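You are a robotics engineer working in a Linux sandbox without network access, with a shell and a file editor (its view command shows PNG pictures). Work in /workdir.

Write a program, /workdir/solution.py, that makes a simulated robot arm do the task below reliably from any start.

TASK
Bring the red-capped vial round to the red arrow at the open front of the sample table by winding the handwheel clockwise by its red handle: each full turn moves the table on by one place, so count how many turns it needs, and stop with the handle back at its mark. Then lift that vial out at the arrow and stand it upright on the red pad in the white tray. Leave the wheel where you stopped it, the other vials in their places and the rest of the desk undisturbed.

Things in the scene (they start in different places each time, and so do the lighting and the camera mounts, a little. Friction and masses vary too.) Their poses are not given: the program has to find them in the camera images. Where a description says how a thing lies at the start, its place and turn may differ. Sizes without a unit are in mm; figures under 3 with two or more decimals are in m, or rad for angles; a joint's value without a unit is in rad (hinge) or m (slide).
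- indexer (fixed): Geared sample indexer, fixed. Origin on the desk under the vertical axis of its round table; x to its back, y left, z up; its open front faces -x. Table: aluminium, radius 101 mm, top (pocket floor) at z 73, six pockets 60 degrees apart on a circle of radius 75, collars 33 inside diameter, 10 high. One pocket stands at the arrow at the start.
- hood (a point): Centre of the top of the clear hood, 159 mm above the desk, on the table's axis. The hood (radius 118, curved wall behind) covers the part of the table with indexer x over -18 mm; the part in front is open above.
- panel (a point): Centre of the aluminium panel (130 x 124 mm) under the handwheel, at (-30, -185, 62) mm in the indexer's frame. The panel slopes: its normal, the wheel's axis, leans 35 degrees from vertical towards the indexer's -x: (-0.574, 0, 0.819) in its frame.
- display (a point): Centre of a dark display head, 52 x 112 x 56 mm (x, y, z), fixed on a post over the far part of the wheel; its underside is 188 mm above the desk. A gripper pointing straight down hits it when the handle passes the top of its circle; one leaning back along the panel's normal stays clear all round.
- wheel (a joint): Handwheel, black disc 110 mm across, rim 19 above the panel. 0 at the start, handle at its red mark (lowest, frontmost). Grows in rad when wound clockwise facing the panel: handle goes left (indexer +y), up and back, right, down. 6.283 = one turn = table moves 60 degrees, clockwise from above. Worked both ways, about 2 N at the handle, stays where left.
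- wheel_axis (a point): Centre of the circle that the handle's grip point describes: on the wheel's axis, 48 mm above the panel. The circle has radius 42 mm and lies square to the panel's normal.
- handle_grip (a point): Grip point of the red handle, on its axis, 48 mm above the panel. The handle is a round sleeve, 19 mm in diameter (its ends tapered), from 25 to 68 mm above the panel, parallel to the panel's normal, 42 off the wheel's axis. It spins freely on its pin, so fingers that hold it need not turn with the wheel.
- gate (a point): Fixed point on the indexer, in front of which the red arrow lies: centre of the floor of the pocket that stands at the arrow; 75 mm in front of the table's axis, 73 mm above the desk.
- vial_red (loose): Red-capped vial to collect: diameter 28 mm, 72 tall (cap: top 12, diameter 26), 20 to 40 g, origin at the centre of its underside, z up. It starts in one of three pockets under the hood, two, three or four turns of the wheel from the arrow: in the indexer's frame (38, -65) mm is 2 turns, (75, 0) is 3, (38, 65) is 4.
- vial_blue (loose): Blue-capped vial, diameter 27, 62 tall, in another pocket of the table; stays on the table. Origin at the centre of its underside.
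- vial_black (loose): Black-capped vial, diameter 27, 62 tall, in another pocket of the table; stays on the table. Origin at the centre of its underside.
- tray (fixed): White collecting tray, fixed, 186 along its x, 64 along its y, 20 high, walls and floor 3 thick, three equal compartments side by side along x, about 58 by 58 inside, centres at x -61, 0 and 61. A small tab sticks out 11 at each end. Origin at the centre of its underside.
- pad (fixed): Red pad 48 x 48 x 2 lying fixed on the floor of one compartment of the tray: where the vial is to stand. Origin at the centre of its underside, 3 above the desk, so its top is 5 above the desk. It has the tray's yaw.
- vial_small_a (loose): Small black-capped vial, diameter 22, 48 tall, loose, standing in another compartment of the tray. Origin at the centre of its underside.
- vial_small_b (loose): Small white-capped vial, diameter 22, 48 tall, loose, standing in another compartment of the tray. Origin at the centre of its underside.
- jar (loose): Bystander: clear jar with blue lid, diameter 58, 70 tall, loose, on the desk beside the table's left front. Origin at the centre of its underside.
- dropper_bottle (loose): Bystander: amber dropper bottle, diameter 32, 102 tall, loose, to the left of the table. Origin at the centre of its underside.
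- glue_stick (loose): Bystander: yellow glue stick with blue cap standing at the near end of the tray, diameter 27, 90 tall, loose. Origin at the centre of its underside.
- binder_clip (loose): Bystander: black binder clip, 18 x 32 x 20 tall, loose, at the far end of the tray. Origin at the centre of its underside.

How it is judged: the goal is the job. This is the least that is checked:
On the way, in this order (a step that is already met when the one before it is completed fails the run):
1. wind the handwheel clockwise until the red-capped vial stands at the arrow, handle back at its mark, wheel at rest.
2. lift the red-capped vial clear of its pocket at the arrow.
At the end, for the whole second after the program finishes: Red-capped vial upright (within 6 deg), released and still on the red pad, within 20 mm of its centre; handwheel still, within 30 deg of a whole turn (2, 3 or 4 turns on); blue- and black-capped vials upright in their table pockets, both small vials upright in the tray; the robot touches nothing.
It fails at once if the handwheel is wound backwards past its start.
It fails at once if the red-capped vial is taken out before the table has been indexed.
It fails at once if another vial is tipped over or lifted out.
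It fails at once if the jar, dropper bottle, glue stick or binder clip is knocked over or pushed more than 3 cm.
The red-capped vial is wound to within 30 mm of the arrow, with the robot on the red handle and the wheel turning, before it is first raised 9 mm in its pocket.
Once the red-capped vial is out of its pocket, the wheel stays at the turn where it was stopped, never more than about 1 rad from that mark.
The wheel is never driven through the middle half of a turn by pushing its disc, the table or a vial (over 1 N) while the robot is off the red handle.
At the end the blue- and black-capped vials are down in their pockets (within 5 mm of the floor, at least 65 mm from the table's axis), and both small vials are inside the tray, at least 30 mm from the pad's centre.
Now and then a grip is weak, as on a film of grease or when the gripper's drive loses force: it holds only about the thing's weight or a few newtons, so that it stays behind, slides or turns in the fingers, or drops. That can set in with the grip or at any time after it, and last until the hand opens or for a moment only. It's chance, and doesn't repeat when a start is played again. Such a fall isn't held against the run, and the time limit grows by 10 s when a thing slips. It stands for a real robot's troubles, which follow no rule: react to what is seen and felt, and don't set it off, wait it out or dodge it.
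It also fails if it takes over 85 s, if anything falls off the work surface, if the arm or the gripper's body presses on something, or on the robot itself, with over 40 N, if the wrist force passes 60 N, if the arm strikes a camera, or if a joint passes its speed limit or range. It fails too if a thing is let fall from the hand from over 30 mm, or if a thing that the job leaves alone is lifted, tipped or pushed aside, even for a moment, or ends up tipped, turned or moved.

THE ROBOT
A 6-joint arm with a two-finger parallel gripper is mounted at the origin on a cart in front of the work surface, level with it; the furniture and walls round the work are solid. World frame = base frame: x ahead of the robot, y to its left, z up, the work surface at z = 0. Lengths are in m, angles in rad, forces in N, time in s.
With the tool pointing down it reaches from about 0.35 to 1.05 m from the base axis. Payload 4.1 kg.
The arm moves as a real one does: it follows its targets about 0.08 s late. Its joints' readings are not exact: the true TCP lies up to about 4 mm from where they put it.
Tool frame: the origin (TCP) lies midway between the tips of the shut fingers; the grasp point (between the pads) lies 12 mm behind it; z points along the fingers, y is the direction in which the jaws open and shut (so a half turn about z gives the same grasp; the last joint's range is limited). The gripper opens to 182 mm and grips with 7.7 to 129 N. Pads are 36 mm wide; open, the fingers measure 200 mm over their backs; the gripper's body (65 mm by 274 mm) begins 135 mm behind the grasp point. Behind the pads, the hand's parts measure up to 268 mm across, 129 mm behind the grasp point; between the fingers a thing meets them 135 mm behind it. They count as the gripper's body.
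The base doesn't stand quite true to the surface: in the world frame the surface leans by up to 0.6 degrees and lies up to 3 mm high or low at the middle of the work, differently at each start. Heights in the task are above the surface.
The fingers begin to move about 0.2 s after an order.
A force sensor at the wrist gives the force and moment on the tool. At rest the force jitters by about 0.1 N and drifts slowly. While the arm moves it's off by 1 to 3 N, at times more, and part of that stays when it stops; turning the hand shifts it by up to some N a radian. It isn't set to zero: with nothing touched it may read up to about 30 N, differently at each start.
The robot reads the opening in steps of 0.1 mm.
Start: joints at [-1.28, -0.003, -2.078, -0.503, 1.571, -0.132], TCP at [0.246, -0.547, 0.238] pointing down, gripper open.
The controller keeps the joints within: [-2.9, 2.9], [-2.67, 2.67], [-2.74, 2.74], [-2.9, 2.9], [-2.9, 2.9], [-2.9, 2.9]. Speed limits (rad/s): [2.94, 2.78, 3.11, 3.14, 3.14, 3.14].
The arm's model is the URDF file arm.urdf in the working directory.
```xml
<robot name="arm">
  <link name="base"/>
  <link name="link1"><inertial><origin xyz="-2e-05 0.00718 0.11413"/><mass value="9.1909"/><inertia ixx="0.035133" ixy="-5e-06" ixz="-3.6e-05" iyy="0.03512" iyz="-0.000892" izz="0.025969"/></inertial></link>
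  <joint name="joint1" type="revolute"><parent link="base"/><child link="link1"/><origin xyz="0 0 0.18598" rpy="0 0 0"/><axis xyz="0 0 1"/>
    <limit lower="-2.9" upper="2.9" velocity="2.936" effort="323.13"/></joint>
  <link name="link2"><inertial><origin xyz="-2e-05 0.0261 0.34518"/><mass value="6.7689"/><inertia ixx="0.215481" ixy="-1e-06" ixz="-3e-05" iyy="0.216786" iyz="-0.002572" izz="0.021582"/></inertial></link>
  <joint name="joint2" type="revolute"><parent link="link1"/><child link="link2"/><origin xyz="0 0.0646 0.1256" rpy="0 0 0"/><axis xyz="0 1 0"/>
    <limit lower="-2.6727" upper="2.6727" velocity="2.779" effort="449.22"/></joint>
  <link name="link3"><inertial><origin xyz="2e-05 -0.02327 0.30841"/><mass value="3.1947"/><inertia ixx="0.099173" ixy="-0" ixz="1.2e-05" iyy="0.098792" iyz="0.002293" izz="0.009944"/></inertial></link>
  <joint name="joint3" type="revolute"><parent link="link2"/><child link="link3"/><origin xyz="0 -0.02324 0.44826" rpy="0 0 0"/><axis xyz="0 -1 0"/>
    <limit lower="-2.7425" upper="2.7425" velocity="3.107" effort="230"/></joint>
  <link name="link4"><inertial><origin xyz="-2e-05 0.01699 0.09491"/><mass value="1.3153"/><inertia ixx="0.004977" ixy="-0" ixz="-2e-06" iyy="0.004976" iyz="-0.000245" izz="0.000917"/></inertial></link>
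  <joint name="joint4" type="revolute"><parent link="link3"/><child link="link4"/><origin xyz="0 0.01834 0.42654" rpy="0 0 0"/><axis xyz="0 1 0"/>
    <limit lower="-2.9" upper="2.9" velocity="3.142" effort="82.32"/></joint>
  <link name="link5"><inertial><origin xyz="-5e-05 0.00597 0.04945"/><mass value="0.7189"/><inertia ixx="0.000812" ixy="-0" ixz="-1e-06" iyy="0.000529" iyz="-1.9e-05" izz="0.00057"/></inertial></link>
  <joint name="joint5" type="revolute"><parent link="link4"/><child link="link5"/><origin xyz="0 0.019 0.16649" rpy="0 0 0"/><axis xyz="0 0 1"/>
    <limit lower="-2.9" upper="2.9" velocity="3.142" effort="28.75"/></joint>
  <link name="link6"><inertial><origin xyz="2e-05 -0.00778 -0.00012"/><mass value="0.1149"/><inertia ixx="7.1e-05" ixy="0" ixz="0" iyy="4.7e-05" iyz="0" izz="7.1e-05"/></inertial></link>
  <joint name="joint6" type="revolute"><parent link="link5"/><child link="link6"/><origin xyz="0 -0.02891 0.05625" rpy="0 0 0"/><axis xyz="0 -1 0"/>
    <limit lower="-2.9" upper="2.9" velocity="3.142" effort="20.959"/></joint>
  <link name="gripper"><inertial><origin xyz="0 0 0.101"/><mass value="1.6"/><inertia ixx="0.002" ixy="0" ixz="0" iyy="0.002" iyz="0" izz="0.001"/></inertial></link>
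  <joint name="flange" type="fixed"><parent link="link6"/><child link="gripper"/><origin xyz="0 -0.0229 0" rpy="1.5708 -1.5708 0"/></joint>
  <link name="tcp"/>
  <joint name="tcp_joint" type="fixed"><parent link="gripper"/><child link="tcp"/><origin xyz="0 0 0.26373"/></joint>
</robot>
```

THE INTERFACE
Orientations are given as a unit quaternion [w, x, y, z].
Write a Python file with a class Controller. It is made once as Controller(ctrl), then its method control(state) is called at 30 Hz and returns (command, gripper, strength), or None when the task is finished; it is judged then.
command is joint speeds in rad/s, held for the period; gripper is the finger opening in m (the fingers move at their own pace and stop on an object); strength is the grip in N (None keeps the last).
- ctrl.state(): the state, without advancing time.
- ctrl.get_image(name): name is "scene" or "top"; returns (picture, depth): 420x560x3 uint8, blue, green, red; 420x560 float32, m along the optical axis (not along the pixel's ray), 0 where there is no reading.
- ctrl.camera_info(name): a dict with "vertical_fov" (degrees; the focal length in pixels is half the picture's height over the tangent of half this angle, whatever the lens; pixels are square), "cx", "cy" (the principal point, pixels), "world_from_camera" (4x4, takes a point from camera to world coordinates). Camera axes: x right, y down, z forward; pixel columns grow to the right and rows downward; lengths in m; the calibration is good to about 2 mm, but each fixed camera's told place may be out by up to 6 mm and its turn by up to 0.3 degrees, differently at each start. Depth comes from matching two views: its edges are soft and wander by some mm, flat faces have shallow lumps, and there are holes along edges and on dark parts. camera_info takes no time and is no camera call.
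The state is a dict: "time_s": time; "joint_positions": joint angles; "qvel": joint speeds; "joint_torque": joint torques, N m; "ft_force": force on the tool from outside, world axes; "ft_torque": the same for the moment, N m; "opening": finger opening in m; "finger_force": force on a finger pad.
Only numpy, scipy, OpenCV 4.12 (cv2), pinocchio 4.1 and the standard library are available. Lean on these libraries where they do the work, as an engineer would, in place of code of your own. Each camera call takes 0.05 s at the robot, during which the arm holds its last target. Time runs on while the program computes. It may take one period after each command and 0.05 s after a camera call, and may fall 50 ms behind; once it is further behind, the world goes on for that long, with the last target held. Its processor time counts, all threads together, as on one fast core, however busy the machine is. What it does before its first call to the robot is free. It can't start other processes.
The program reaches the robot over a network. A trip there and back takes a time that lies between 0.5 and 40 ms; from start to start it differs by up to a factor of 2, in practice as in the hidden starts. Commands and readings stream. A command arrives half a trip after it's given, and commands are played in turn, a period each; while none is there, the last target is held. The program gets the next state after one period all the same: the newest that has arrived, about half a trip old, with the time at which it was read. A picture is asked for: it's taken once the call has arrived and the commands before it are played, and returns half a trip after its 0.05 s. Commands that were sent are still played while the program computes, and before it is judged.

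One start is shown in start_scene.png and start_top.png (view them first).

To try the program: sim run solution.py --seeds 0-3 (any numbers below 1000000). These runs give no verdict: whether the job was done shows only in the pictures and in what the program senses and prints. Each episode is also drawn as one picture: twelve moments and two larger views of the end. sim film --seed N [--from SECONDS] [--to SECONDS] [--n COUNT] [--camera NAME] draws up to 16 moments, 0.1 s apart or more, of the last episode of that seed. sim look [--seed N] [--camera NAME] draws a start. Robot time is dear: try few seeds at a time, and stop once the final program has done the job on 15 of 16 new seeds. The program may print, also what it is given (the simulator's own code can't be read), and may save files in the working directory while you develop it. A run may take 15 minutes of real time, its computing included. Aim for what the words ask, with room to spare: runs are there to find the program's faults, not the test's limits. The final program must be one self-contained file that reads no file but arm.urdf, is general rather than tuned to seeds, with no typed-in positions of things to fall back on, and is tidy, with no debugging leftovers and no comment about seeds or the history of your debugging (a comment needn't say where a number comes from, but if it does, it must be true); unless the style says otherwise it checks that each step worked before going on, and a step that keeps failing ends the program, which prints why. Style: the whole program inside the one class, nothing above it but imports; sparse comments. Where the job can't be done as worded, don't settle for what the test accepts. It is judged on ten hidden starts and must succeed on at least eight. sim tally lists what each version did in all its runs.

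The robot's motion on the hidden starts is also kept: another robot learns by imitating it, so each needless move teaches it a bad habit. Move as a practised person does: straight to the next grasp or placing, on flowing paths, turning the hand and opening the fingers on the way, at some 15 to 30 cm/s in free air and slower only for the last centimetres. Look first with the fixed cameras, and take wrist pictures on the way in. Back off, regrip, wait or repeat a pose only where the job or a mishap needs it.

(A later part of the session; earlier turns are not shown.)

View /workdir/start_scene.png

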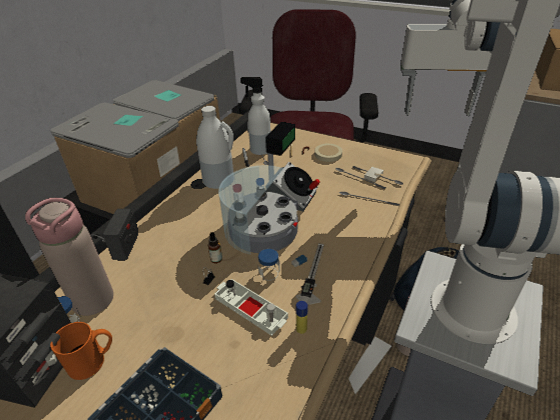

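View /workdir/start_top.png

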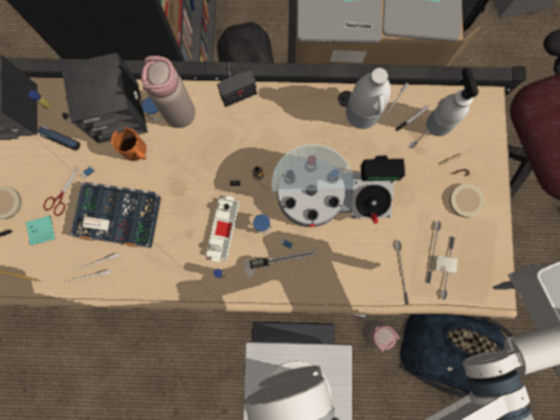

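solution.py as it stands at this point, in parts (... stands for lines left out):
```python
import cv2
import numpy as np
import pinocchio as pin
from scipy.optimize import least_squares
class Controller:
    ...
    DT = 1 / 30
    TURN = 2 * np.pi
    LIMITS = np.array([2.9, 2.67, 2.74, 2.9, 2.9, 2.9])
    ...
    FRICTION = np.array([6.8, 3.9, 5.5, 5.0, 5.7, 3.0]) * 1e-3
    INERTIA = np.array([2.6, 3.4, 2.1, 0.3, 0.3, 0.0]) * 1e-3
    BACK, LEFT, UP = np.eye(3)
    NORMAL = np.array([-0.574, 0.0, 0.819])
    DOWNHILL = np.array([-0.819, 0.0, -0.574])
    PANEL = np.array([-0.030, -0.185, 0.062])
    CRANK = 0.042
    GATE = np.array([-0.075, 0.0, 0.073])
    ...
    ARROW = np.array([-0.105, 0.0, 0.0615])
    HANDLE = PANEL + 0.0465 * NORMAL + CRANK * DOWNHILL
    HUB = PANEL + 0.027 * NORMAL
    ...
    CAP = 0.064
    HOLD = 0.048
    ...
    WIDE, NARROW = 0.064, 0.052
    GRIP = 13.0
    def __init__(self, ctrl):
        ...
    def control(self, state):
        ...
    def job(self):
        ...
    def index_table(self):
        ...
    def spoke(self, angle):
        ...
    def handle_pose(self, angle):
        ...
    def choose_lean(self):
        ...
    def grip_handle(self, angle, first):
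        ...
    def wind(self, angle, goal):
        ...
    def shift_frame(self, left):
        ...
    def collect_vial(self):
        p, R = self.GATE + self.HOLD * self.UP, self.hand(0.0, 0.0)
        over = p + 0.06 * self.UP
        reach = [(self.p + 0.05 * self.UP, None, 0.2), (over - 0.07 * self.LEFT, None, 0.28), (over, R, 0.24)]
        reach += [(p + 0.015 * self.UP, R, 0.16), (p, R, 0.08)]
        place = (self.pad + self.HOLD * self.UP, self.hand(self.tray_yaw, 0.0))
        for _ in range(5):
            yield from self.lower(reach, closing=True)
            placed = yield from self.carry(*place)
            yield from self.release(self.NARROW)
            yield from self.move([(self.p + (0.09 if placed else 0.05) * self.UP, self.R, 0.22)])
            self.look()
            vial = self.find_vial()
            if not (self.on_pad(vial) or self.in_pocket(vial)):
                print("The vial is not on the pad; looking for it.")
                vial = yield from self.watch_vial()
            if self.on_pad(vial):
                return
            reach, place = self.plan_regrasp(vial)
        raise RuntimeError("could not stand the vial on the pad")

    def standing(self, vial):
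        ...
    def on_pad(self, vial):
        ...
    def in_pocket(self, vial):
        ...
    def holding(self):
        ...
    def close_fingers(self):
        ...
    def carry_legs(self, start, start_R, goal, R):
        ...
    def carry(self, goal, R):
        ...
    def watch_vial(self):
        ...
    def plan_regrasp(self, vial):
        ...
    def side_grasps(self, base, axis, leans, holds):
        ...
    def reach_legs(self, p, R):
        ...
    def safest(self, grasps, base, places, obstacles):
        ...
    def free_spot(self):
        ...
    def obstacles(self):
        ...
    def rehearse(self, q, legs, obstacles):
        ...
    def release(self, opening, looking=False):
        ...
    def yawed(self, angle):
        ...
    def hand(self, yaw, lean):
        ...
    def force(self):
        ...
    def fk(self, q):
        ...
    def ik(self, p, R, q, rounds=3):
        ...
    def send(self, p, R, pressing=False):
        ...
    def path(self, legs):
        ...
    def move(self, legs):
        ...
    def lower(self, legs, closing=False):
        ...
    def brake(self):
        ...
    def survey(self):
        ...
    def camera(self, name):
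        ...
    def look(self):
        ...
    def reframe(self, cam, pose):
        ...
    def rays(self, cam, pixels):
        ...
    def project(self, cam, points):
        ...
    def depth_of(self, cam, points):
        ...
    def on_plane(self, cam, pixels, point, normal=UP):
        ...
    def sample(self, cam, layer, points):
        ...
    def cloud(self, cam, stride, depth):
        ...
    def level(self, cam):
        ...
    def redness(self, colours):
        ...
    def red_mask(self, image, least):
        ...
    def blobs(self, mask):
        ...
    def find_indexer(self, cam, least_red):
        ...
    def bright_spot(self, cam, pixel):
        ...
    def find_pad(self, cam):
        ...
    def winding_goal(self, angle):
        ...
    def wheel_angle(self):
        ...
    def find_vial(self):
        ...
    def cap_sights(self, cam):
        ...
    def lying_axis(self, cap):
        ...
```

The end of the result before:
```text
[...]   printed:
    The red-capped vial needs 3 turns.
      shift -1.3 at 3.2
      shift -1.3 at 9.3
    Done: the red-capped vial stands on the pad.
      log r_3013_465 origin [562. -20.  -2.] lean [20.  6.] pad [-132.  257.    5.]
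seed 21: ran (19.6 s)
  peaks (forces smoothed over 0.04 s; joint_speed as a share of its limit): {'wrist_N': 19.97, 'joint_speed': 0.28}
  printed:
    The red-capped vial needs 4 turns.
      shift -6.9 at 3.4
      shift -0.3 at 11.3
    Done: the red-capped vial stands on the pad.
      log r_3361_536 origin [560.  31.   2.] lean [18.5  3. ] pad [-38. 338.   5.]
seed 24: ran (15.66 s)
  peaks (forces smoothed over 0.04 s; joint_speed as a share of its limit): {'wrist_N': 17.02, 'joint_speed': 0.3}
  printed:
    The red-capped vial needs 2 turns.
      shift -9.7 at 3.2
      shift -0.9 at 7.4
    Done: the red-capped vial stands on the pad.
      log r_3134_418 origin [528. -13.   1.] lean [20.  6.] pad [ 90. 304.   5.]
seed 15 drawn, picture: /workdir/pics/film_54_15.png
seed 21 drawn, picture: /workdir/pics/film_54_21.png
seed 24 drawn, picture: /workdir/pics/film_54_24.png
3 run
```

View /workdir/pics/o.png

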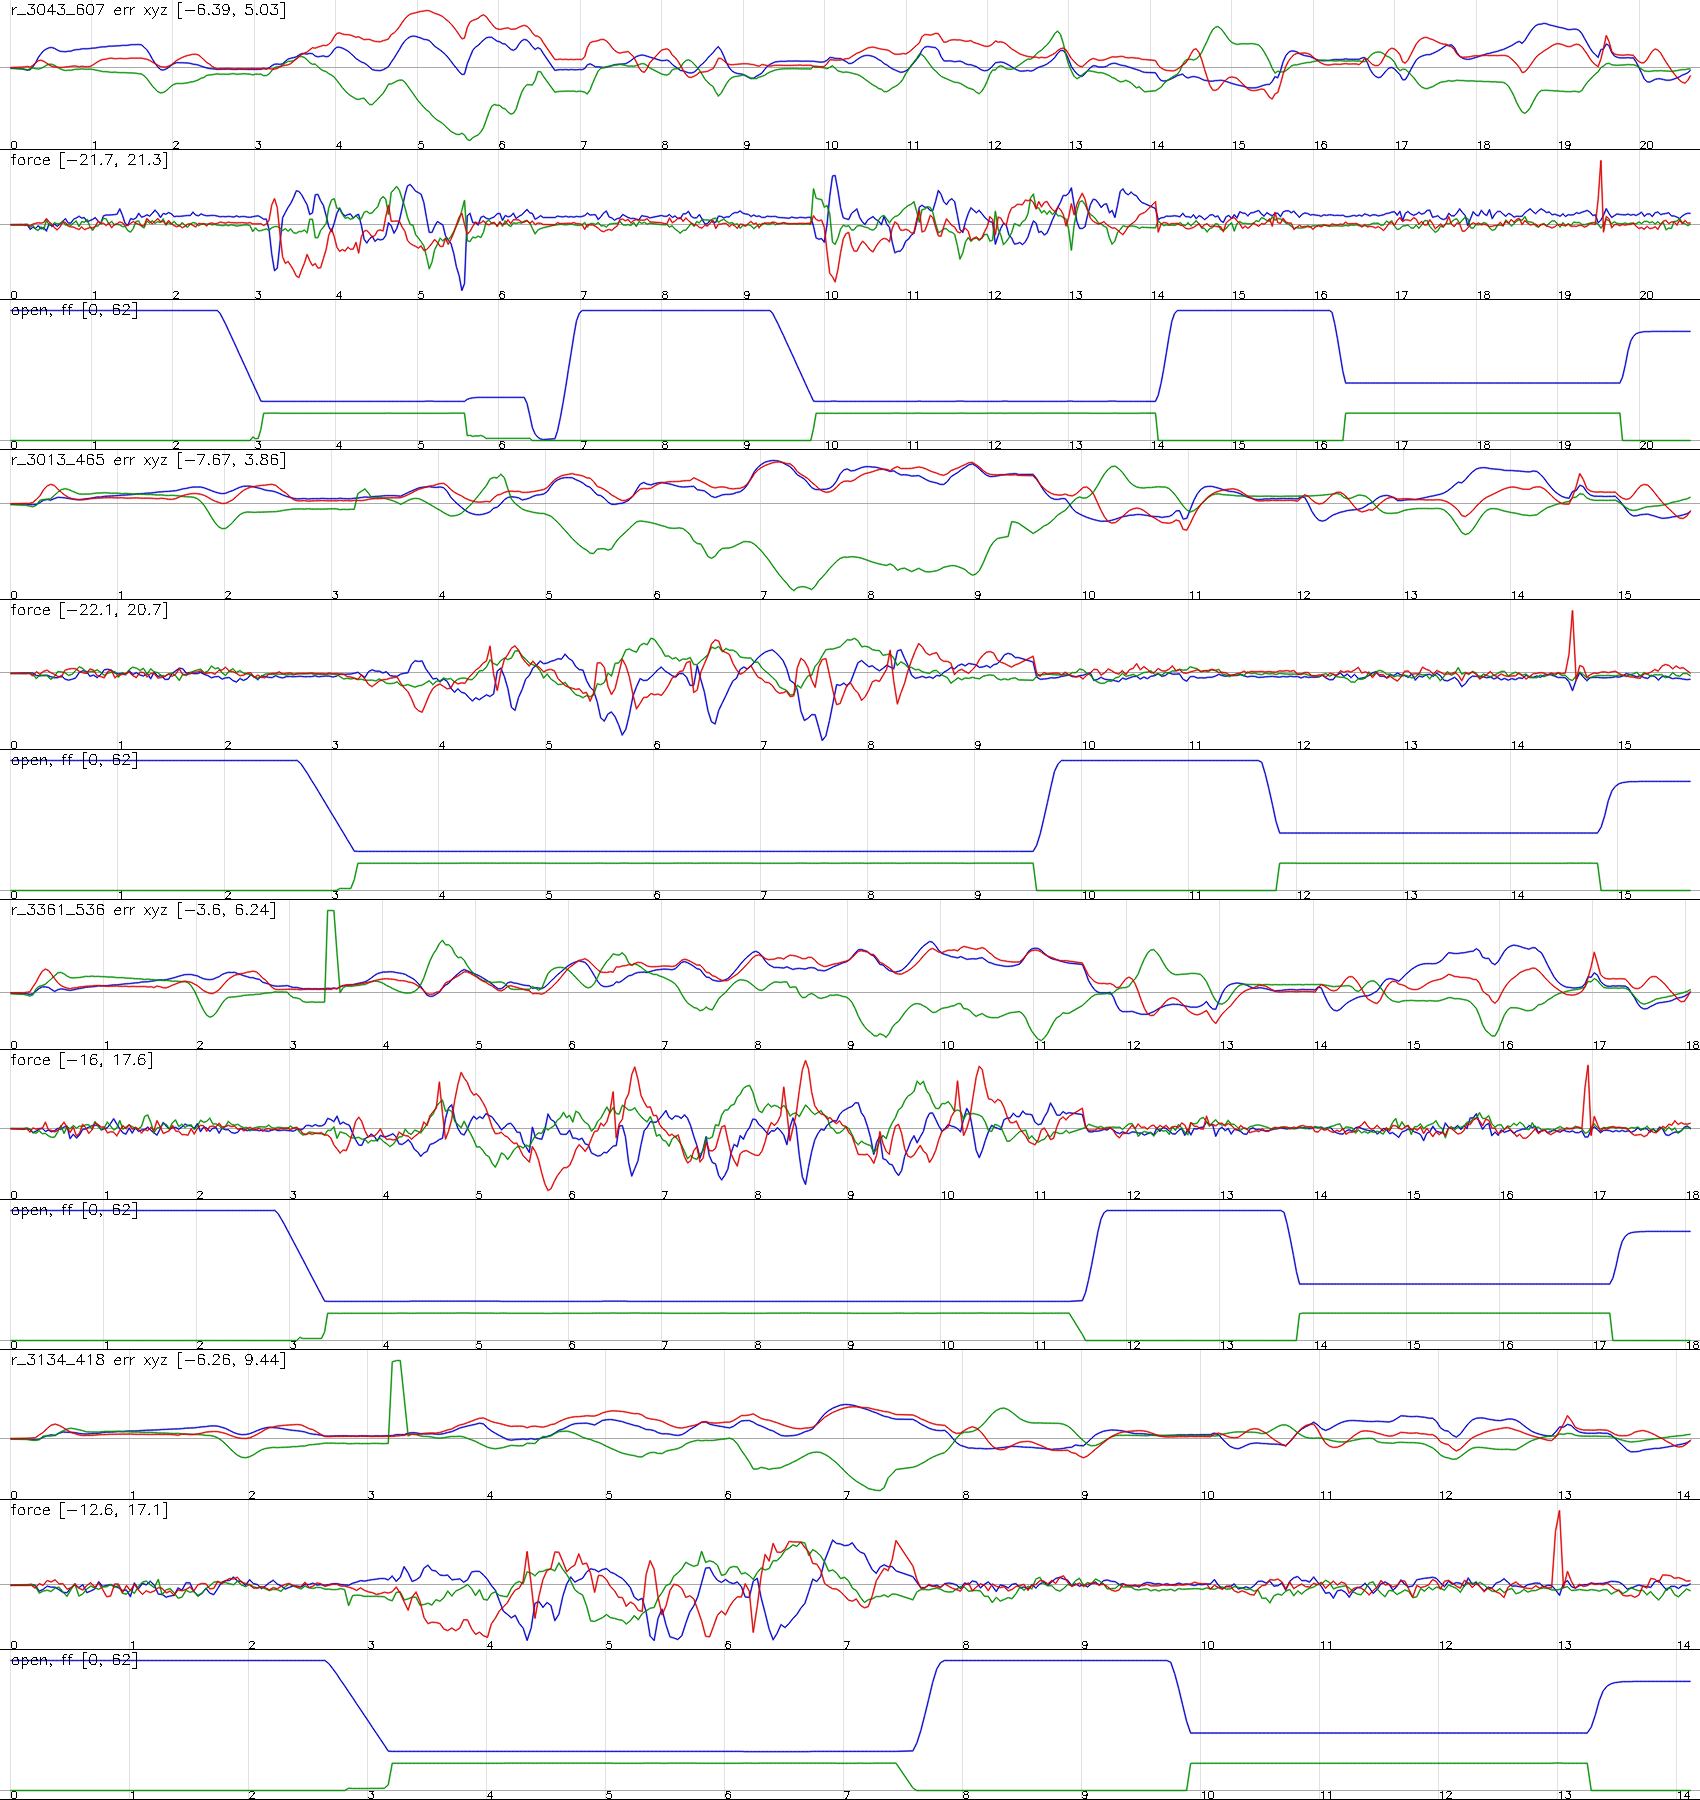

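```bash
cd /workdir; cat > dev/ov.py <<'E'
import sys,pickle;sys.path.insert(0,'.')
from solution import *
T=[]
for nm in sys.argv[1:]:
    D=pickle.load(open('data/%s.pkl'%nm,'rb'));c=Controller(None);c.cams=D['cams'];c.origin=D['origin'];c.frame=D['frame'];S=D['shots'];L=D['log']
    p,R=c.fk(L[-1]['qc']);cam=c.cams[1];u,v=c.project(cam,p).round().astype(int);k=8
    im=cv2.resize(S[-1][1][1][0][v-35:v+25,u-25:u+25],None,fx=k,fy=k,interpolation=cv2.INTER_CUBIC)
    for sd in (-1,1):
        P=p+np.array([[-.018,sd*.026,-.03],[-.018,sd*.026,.012],[.018,sd*.026,.012],[.018,sd*.026,-.03]])@R.T
        cv2.polylines(im,[((c.project(cam,P)-[u-25,v-35]+.5)*k).astype(np.int32)],False,(0,255,0),1)
    T.append(im)
cv2.imwrite('pics/s.png',np.vstack([np.hstack(T[:4]),np.hstack(T[4:])]))
E
python3 dev/ov.py r_3043_607 r_3013_465 r_3361_536 r_3134_418 r_3186_598 r_3242_744 r_3074_648 r_3230_726
```

View /workdir/pics/s.png

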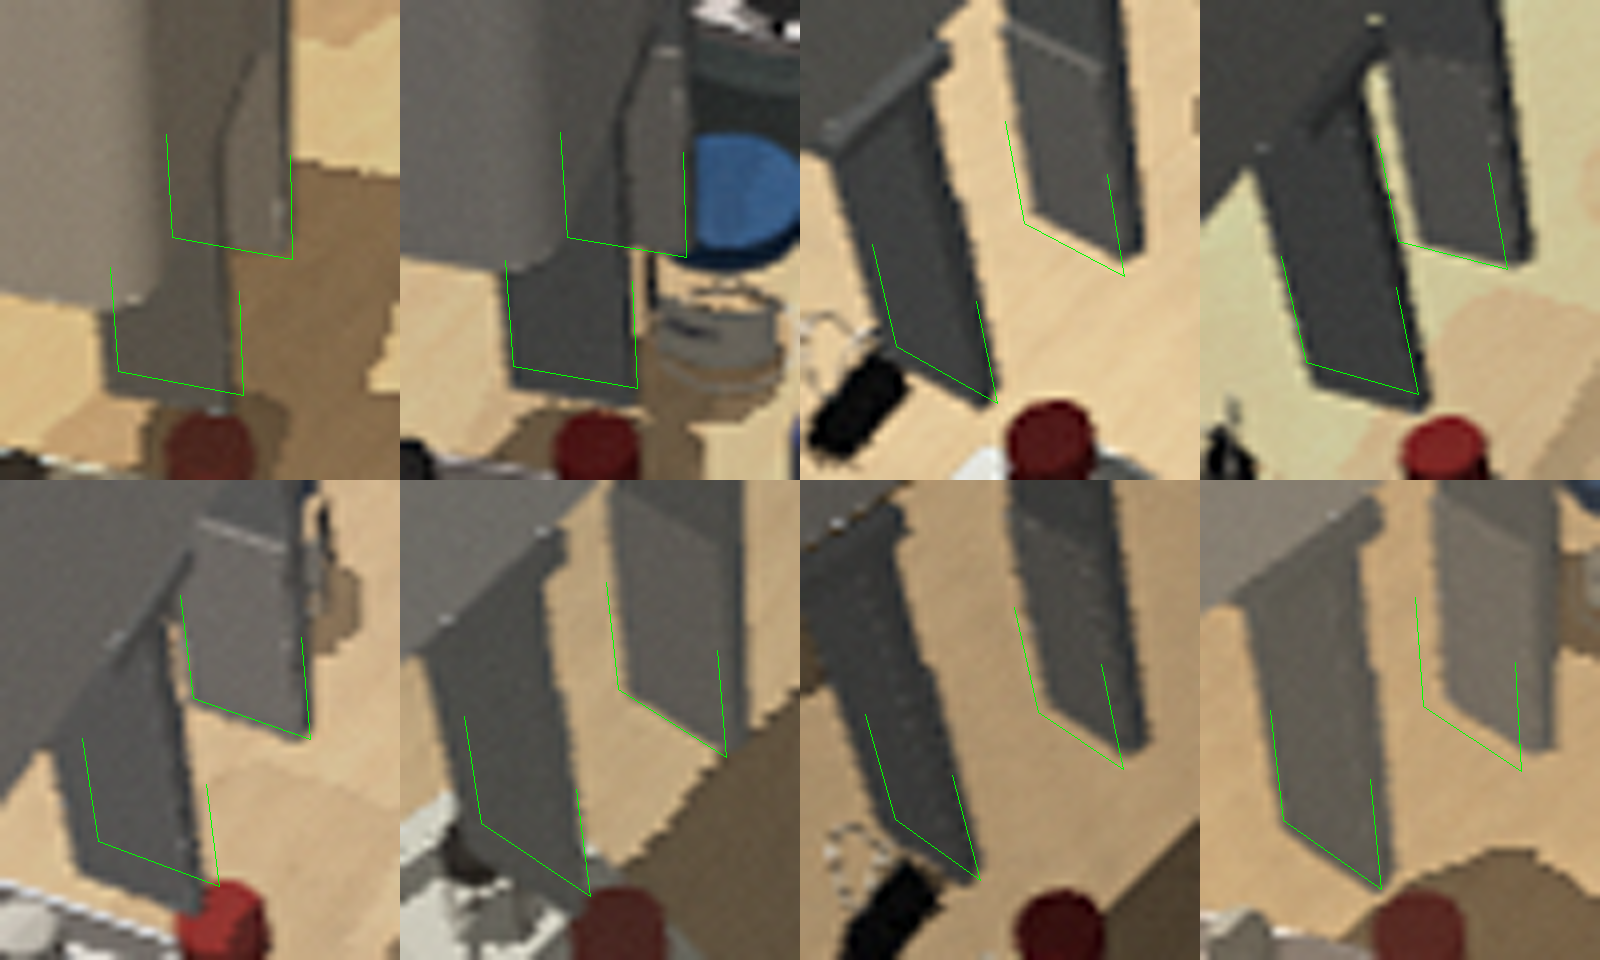

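```bash
cd /workdir; sed -i 's/(0.09 if placed else 0.05)/(0.115 if placed else 0.05)/' solution.py; md5sum solution.py
cat > dev/m.py <<'E'
import sys,cv2,numpy as np
T=[]
for f in sys.argv[1:]:
    im=cv2.imread(f)[675:];a=im[130:370,130:450];b=im[120:430,740:1000]
    t=np.hstack([cv2.resize(a,(560,420),interpolation=cv2.INTER_CUBIC),cv2.resize(b,(352,420),interpolation=cv2.INTER_CUBIC)]);cv2.putText(t,f.split('_')[-1],(5,20),0,.7,(255,255,255),2);T.append(t)
cv2.imwrite('pics/s.png',np.vstack([np.hstack(T[i:i+2]) for i in range(0,len(T),2)]))
E
sim run solution.py --seeds 1000-1003 | tee /tmp/o; sim run solution.py --seeds 1004-1007 | tee -a /tmp/o; python3 dev/m.py $(grep -o '/workdir/pics/film[0-9_]*.png' /tmp/o)
```

View /workdir/pics/s.png

```text
c201370a2261d4e0fd8f87cef4d21bf7  solution.py
seed 1000: ran (19.41 s)
  peaks (forces smoothed over 0.04 s; joint_speed as a share of its limit): {'wrist_N': 22.93, 'joint_speed': 0.49}
  printed:
    The red-capped vial needs 4 turns.
    Done: the red-capped vial stands on the pad.
seed 1001: ran (19.32 s)
  peaks (forces smoothed over 0.04 s; joint_speed as a share of its limit): {'wrist_N': 23.16, 'joint_speed': 0.41}
  printed:
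    The red-capped vial needs 4 turns.
    Done: the red-capped vial stands on the pad.
seed 1002: ran (18.02 s)
  peaks (forces smoothed over 0.04 s; joint_speed as a share of its limit): {'wrist_N': 22.39, 'joint_speed': 0.53}
  printed:
    The red-capped vial needs 3 turns.
    Done: the red-capped vial stands on the pad.
seed 1003: ran (17.72 s)
  peaks (forces smoothed over 0.04 s; joint_speed as a share of its limit): {'wrist_N': 20.8, 'joint_speed': 0.33}
  printed:
    The red-capped vial needs 3 turns.
    Done: the red-capped vial stands on the pad.
seed 1000 drawn, picture: /workdir/pics/film_58_1000.png
seed 1001 drawn, picture: /workdir/pics/film_58_1001.png
seed 1002 drawn, picture: /workdir/pics/film_58_1002.png
seed 1003 drawn, picture: /workdir/pics/film_58_1003.png
4 run
seed 1004: ran (15.95 s)
  peaks (forces smoothed over 0.04 s; joint_speed as a share of its limit): {'wrist_N': 25.4, 'joint_speed': 0.5}
  printed:
    The red-capped vial needs 2 turns.
    Done: the red-capped vial stands on the pad.
seed 1005: ran (19.52 s)
  peaks (forces smoothed over 0.04 s; joint_speed as a share of its limit): {'wrist_N': 21.61, 'joint_speed': 0.41}
  printed:
    The red-capped vial needs 4 turns.
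    Done: the red-capped vial stands on the pad.
seed 1006: ran (17.79 s)
  peaks (forces smoothed over 0.04 s; joint_speed as a share of its limit): {'wrist_N': 27.48, 'joint_speed': 0.47}
  printed:
    The red-capped vial needs 3 turns.
    Done: the red-capped vial stands on the pad.
seed 1007: ran (16.19 s)
  peaks (forces smoothed over 0.04 s; joint_speed as a share of its limit): {'wrist_N': 23.41, 'joint_speed': 0.48}
  printed:
    The red-capped vial needs 2 turns.
    Done: the red-capped vial stands on the pad.
seed 1004 drawn, picture: /workdir/pics/film_62_1004.png
seed 1005 drawn, picture: /workdir/pics/film_62_1005.png
seed 1006 drawn, picture: /workdir/pics/film_62_1006.png
seed 1007 drawn, picture: /workdir/pics/film_62_1007.png
4 run
```

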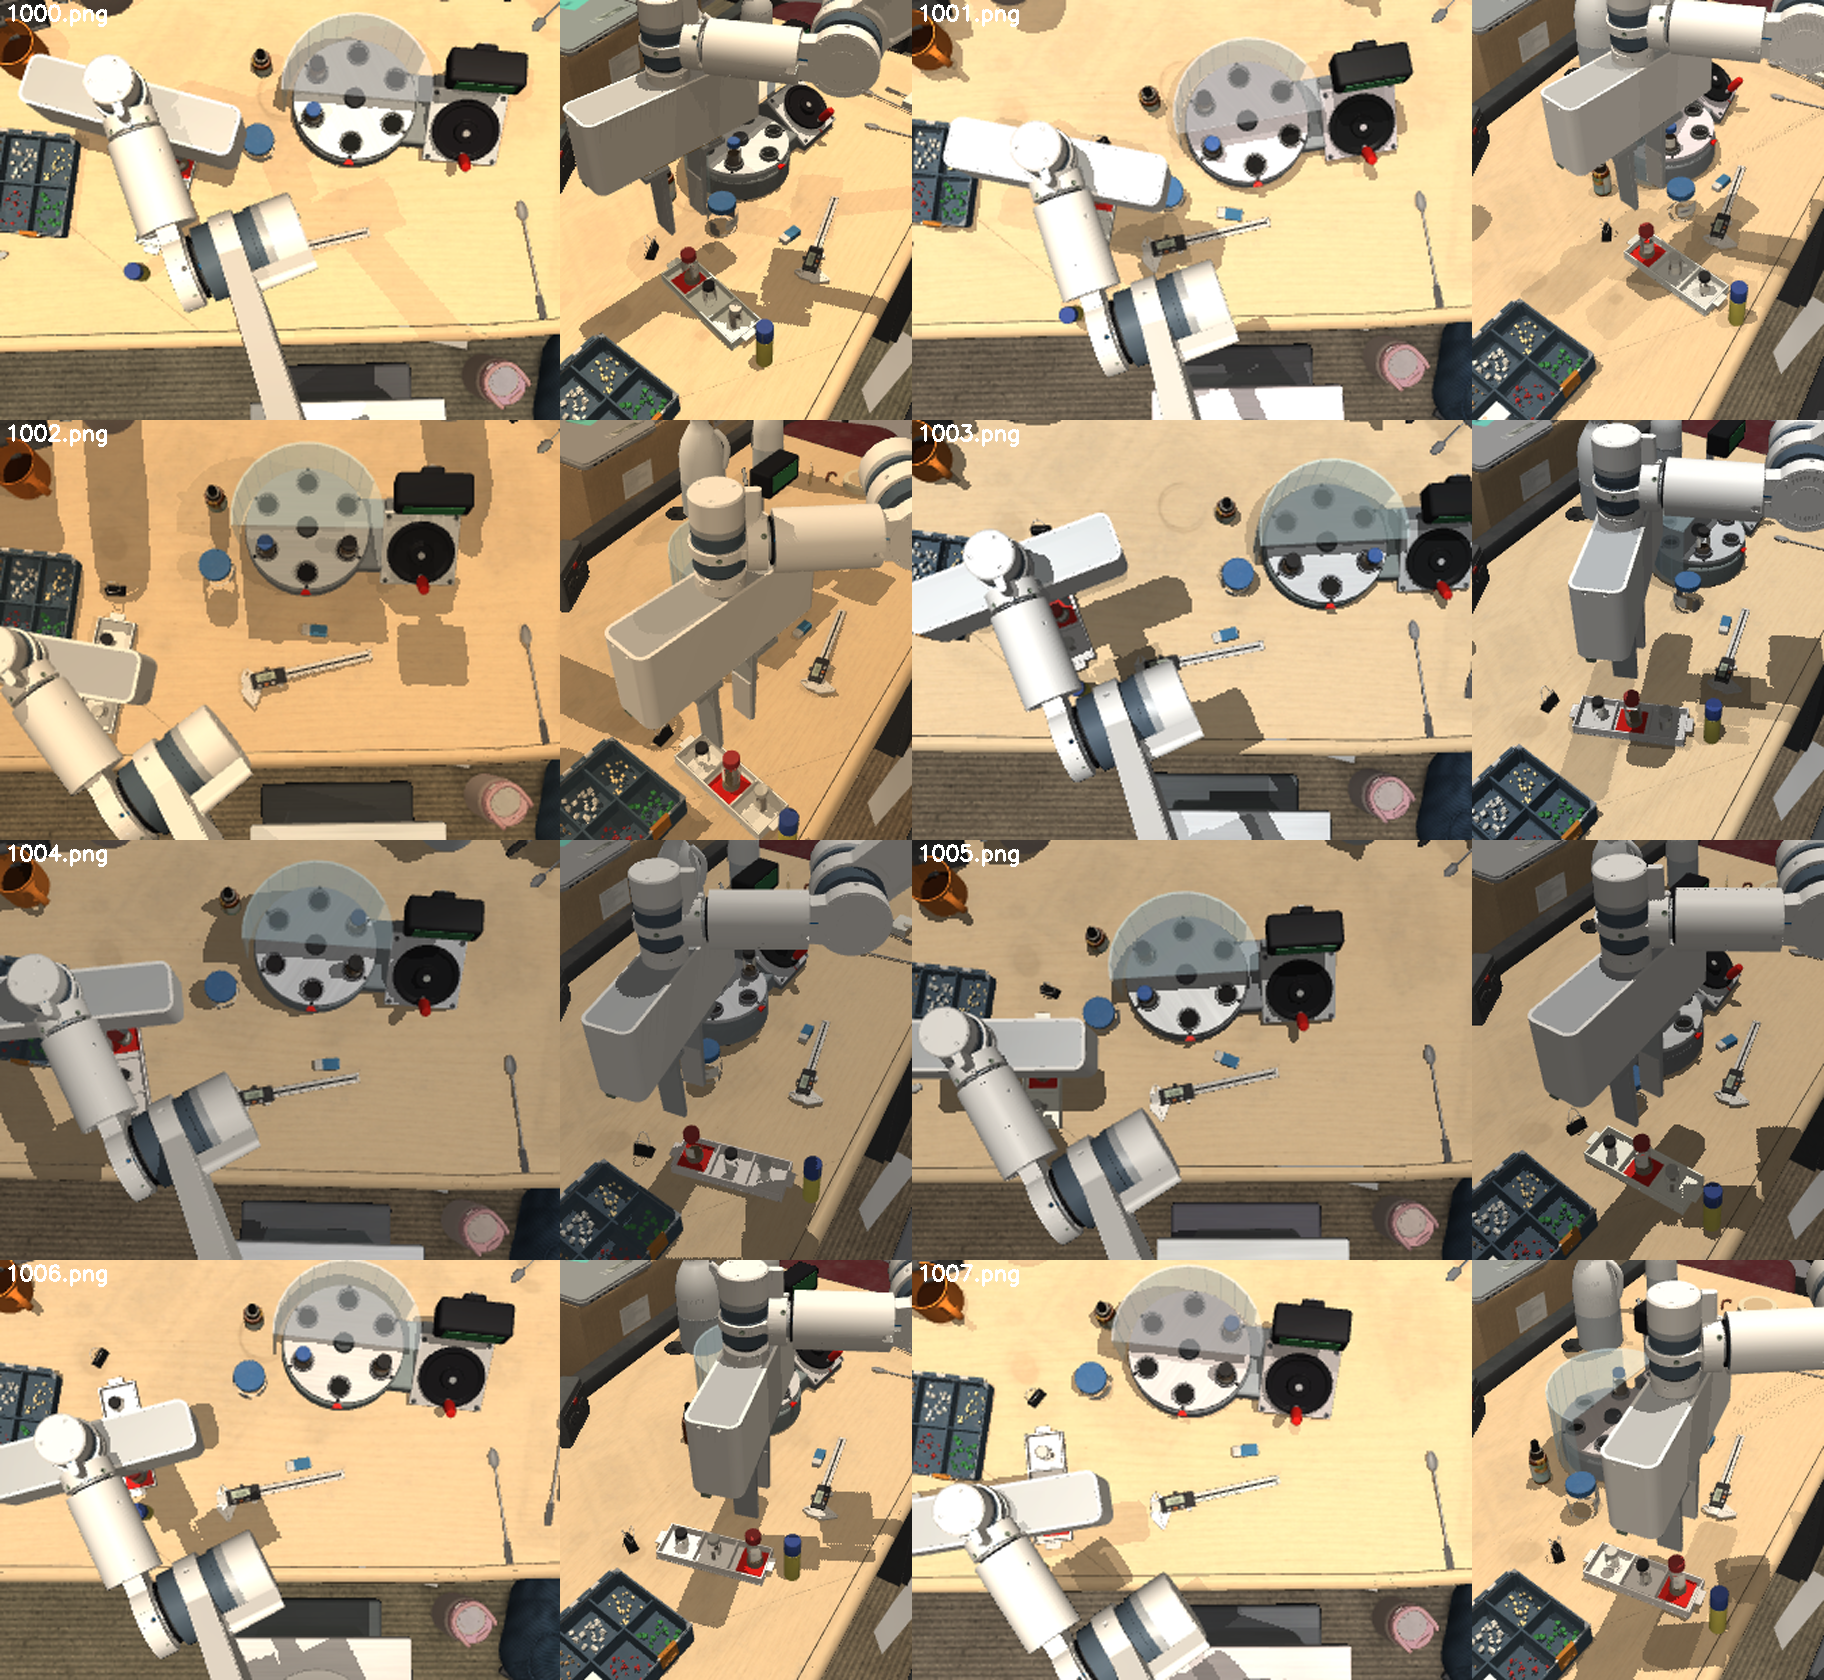

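```bash
cd /workdir; sim run solution.py --seeds 1008-1011 | tee /tmp/o; sim run solution.py --seeds 1012-1015 | tee -a /tmp/o; python3 dev/m.py $(grep -o '/workdir/pics/film[0-9_]*.png' /tmp/o)
```

View /workdir/pics/s.png

```text
seed 1008: ran (17.93 s)
  peaks (forces smoothed over 0.04 s; joint_speed as a share of its limit): {'wrist_N': 18.74, 'joint_speed': 0.4}
  printed:
    The red-capped vial needs 3 turns.
    Done: the red-capped vial stands on the pad.
seed 1009: ran (17.71 s)
  peaks (forces smoothed over 0.04 s; joint_speed as a share of its limit): {'wrist_N': 22.3, 'joint_speed': 0.39}
  printed:
    The red-capped vial needs 3 turns.
    Done: the red-capped vial stands on the pad.
seed 1010: ran (15.72 s)
  peaks (forces smoothed over 0.04 s; joint_speed as a share of its limit): {'wrist_N': 19.98, 'joint_speed': 0.38}
  printed:
    The red-capped vial needs 2 turns.
    Done: the red-capped vial stands on the pad.
seed 1011: ran (15.92 s)
  peaks (forces smoothed over 0.04 s; joint_speed as a share of its limit): {'wrist_N': 20.31, 'joint_speed': 0.39}
  printed:
    The red-capped vial needs 2 turns.
    Done: the red-capped vial stands on the pad.
seed 1008 drawn, picture: /workdir/pics/film_66_1008.png
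seed 1009 drawn, picture: /workdir/pics/film_66_1009.png
seed 1010 drawn, picture: /workdir/pics/film_66_1010.png
seed 1011 drawn, picture: /workdir/pics/film_66_1011.png
4 run
seed 1012: ran (19.38 s)
  peaks (forces smoothed over 0.04 s; joint_speed as a share of its limit): {'wrist_N': 21.95, 'joint_speed': 0.38}
  printed:
    The red-capped vial needs 4 turns.
    Done: the red-capped vial stands on the pad.
seed 1013: ran (15.86 s)
  peaks (forces smoothed over 0.04 s; joint_speed as a share of its limit): {'wrist_N': 19.3, 'joint_speed': 0.39}
  printed:
    The red-capped vial needs 2 turns.
    Done: the red-capped vial stands on the pad.
seed 1014: ran (15.62 s)
  peaks (forces smoothed over 0.04 s; joint_speed as a share of its limit): {'wrist_N': 17.93, 'joint_speed': 0.32}
  printed:
    The red-capped vial needs 2 turns.
    Done: the red-capped vial stands on the pad.
seed 1015: ran (15.62 s)
  peaks (forces smoothed over 0.04 s; joint_speed as a share of its limit): {'wrist_N': 18.29, 'joint_speed': 0.32}
  printed:
    The red-capped vial needs 2 turns.
    Done: the red-capped vial stands on the pad.
seed 1012 drawn, picture: /workdir/pics/film_70_1012.png
seed 1013 drawn, picture: /workdir/pics/film_70_1013.png
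seed 1014 drawn, picture: /workdir/pics/film_70_1014.png
seed 1015 drawn, picture: /workdir/pics/film_70_1015.png
4 run
```

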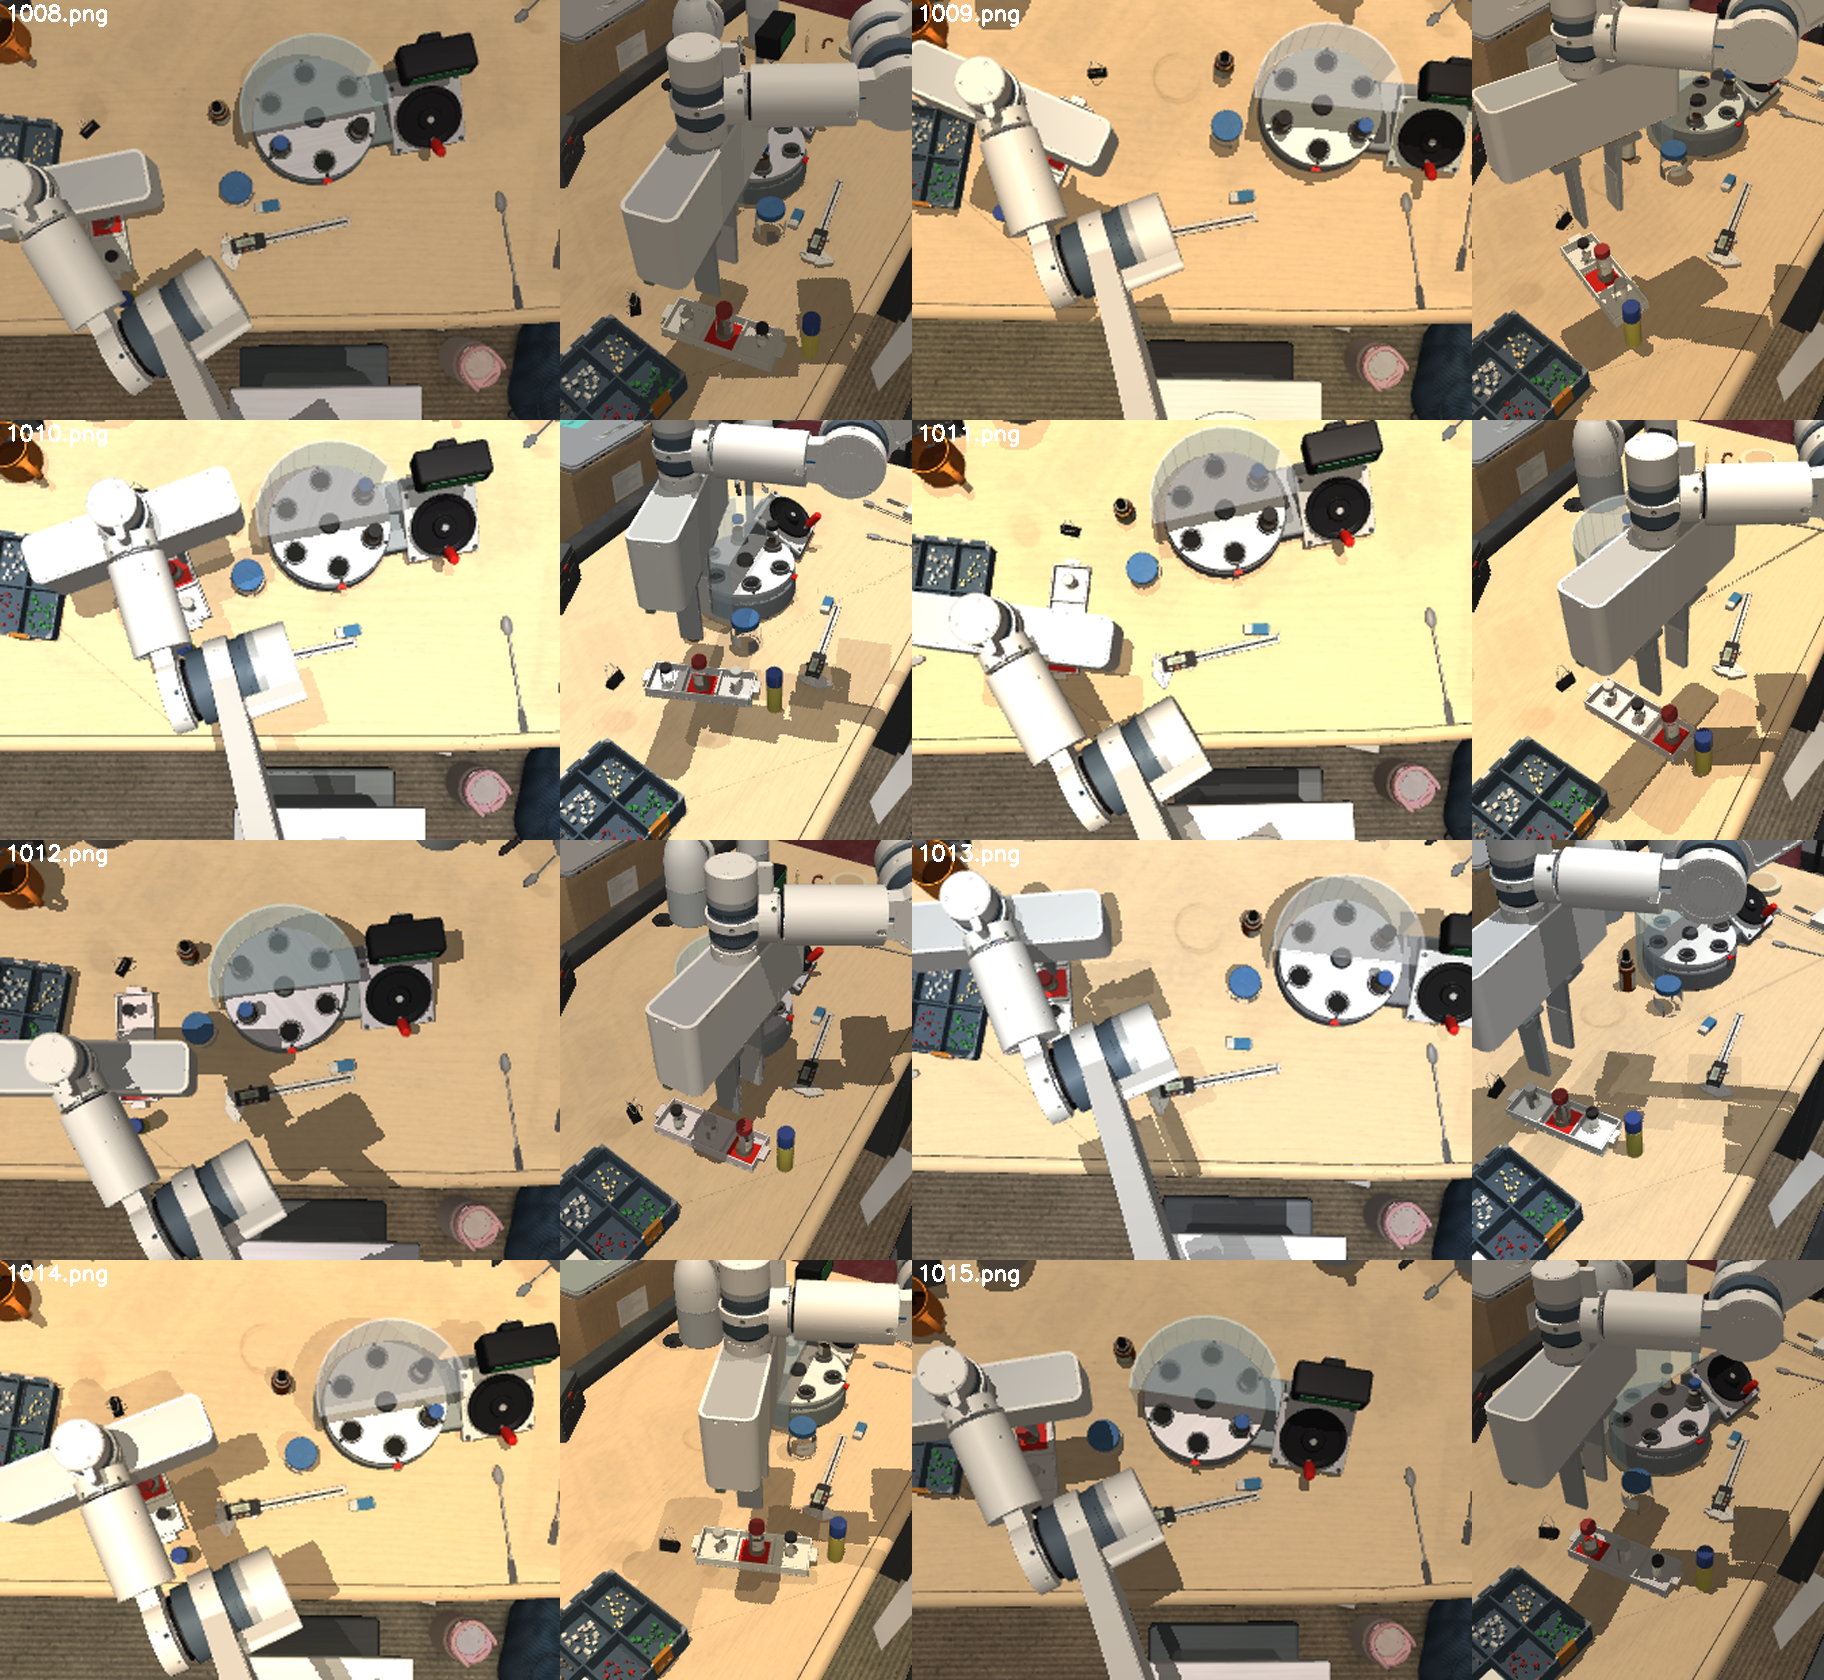

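```bash
cd /workdir; python3 - <<'E'
import sys,pickle;sys.path.insert(0,'.')
from solution import *
D=pickle.load(open('data/r_3043_607.pkl','rb'));c=Controller(None);c.origin,c.frame=D['origin'],D['frame']
c.q=c.target=c.ik(c.GATE+c.HOLD*c.UP,c.hand(0,0),D['log'][-1]['qc'],20);c.p,c.R=c.fk(c.q)
o,orders,grips,held,weak=.06,[0.]*7,0,0,False;q=c.q.copy();c.state=dict(opening=o,finger_force=0,ft_force=np.zeros(3),joint_positions=q)
g=c.carry(D['pad']+c.HOLD*c.UP,c.hand(0,0));n=0
try:
    while True:
        v,op,_=next(g);n+=1;q=q+v/30;orders.append(op);o=max(.0275,o+np.clip(orders[-7]-o,-.008,.008))
        held=held+1 if o<=.0275 else 0;grips+=held==1;ff=0 if not held else (1.1 if grips==1 and held>6 else 13)
        c.state=dict(opening=o,finger_force=ff,ft_force=np.zeros(3),joint_positions=q)
        if n%8==0:print(n,(c.p*1e3).round(),round(o*1e3),ff,abs(v).max().round(2))
except StopIteration as e:print('result',e.value,'grips',grips)
E
md5sum solution.py; grep -n '#' solution.py; grep -nE 'open\(|pickle|seed|/workdir' solution.py; wc -l solution.py; sim tally | tail -8; rm -rf __pycache__
```

```text
8 [-75.   0. 121.] 28 13 0.06
Weak grip on the vial; gripping again.
16 [-75.   0. 122.] 28 1.1 0.08
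24 [-75.   0. 121.] 28 1.1 0.01
32 [-75.   0. 121.] 44 0 0.01
40 [-75.   0. 121.] 28 0 0.0
48 [-75.   0. 124.] 28 13 0.1
56 [-75.   0. 150.] 28 13 0.48
64 [-80.  32. 174.] 28 13 0.37
72 [-91.  99. 174.] 28 13 0.49
80 [-92. 172. 173.] 28 13 0.58
88 [-87. 246. 171.] 28 13 0.57
96 [-83. 321. 169.] 28 13 0.54
104 [-79. 381. 158.] 28 13 0.37
112 [-79. 387. 109.] 28 13 0.63
120 [-79. 387.  72.] 28 13 0.34
128 [-79. 387.  56.] 28 13 0.09
136 [-79. 387.  50.] 28 13 0.07
144 [-79. 387.  44.] 28 13 0.07
152 [-79. 387.  41.] 28 13 0.01
result True grips 2
c201370a2261d4e0fd8f87cef4d21bf7  solution.py
13:    # Joint friction and inertia over servo stiffness, estimated from the joint torque readings
22:    # Centres of the landmarks; those of the arrow and the hub were measured in pictures.
26:    # Heights on the vial
29:    # Finger openings and grip
61:    # Winding
168:    # The vial
368:    # Motion
405:        # The arm's own integrator takes over the lead when it is slow and unloaded.
453:    # Seeing
468:        # Weighted mean of the two views, each least sure along its ray, and of the desk's nominal height.
678 solution.py
version 5, dev/w.py: 3 runs, on seeds 1,4,10; peak wrist force 29 N, highest fall 92 mm, largest shift of a thing to be left alone 0 mm
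version 6, dev/w.py: 3 runs, on seeds 1,4,10; peak wrist force 30 N, highest fall 132 mm, largest shift of a thing to be left alone 0 mm
version 7, dev/w.py: 4 runs, on seeds 0-3; peak wrist force 23 N, highest fall 96 mm, largest shift of a thing to be left alone 6 mm
version 8, dev/w.py: 3 runs, on seeds 1,5,7; peak wrist force 28 N, highest fall 161 mm, largest shift of a thing to be left alone 3 mm
version 9, dev/w.py: 2 runs, on seeds 6,8; peak wrist force 28 N, highest fall 0 mm, largest shift of a thing to be left alone 0 mm
version 10, dev/w.py: 1 runs, on seeds 8; peak wrist force 23 N, highest fall 0 mm, largest shift of a thing to be left alone 0 mm
version 11, dev/w.py: 3 runs, on seeds 15,21,24; peak wrist force 20 N, highest fall 0 mm, largest shift of a thing to be left alone 0 mm
version 12, solution.py as it stands: 16 runs, on seeds 1000-1015; peak wrist force 28 N, highest fall 0 mm, largest shift of a thing to be left alone 0 mm
```

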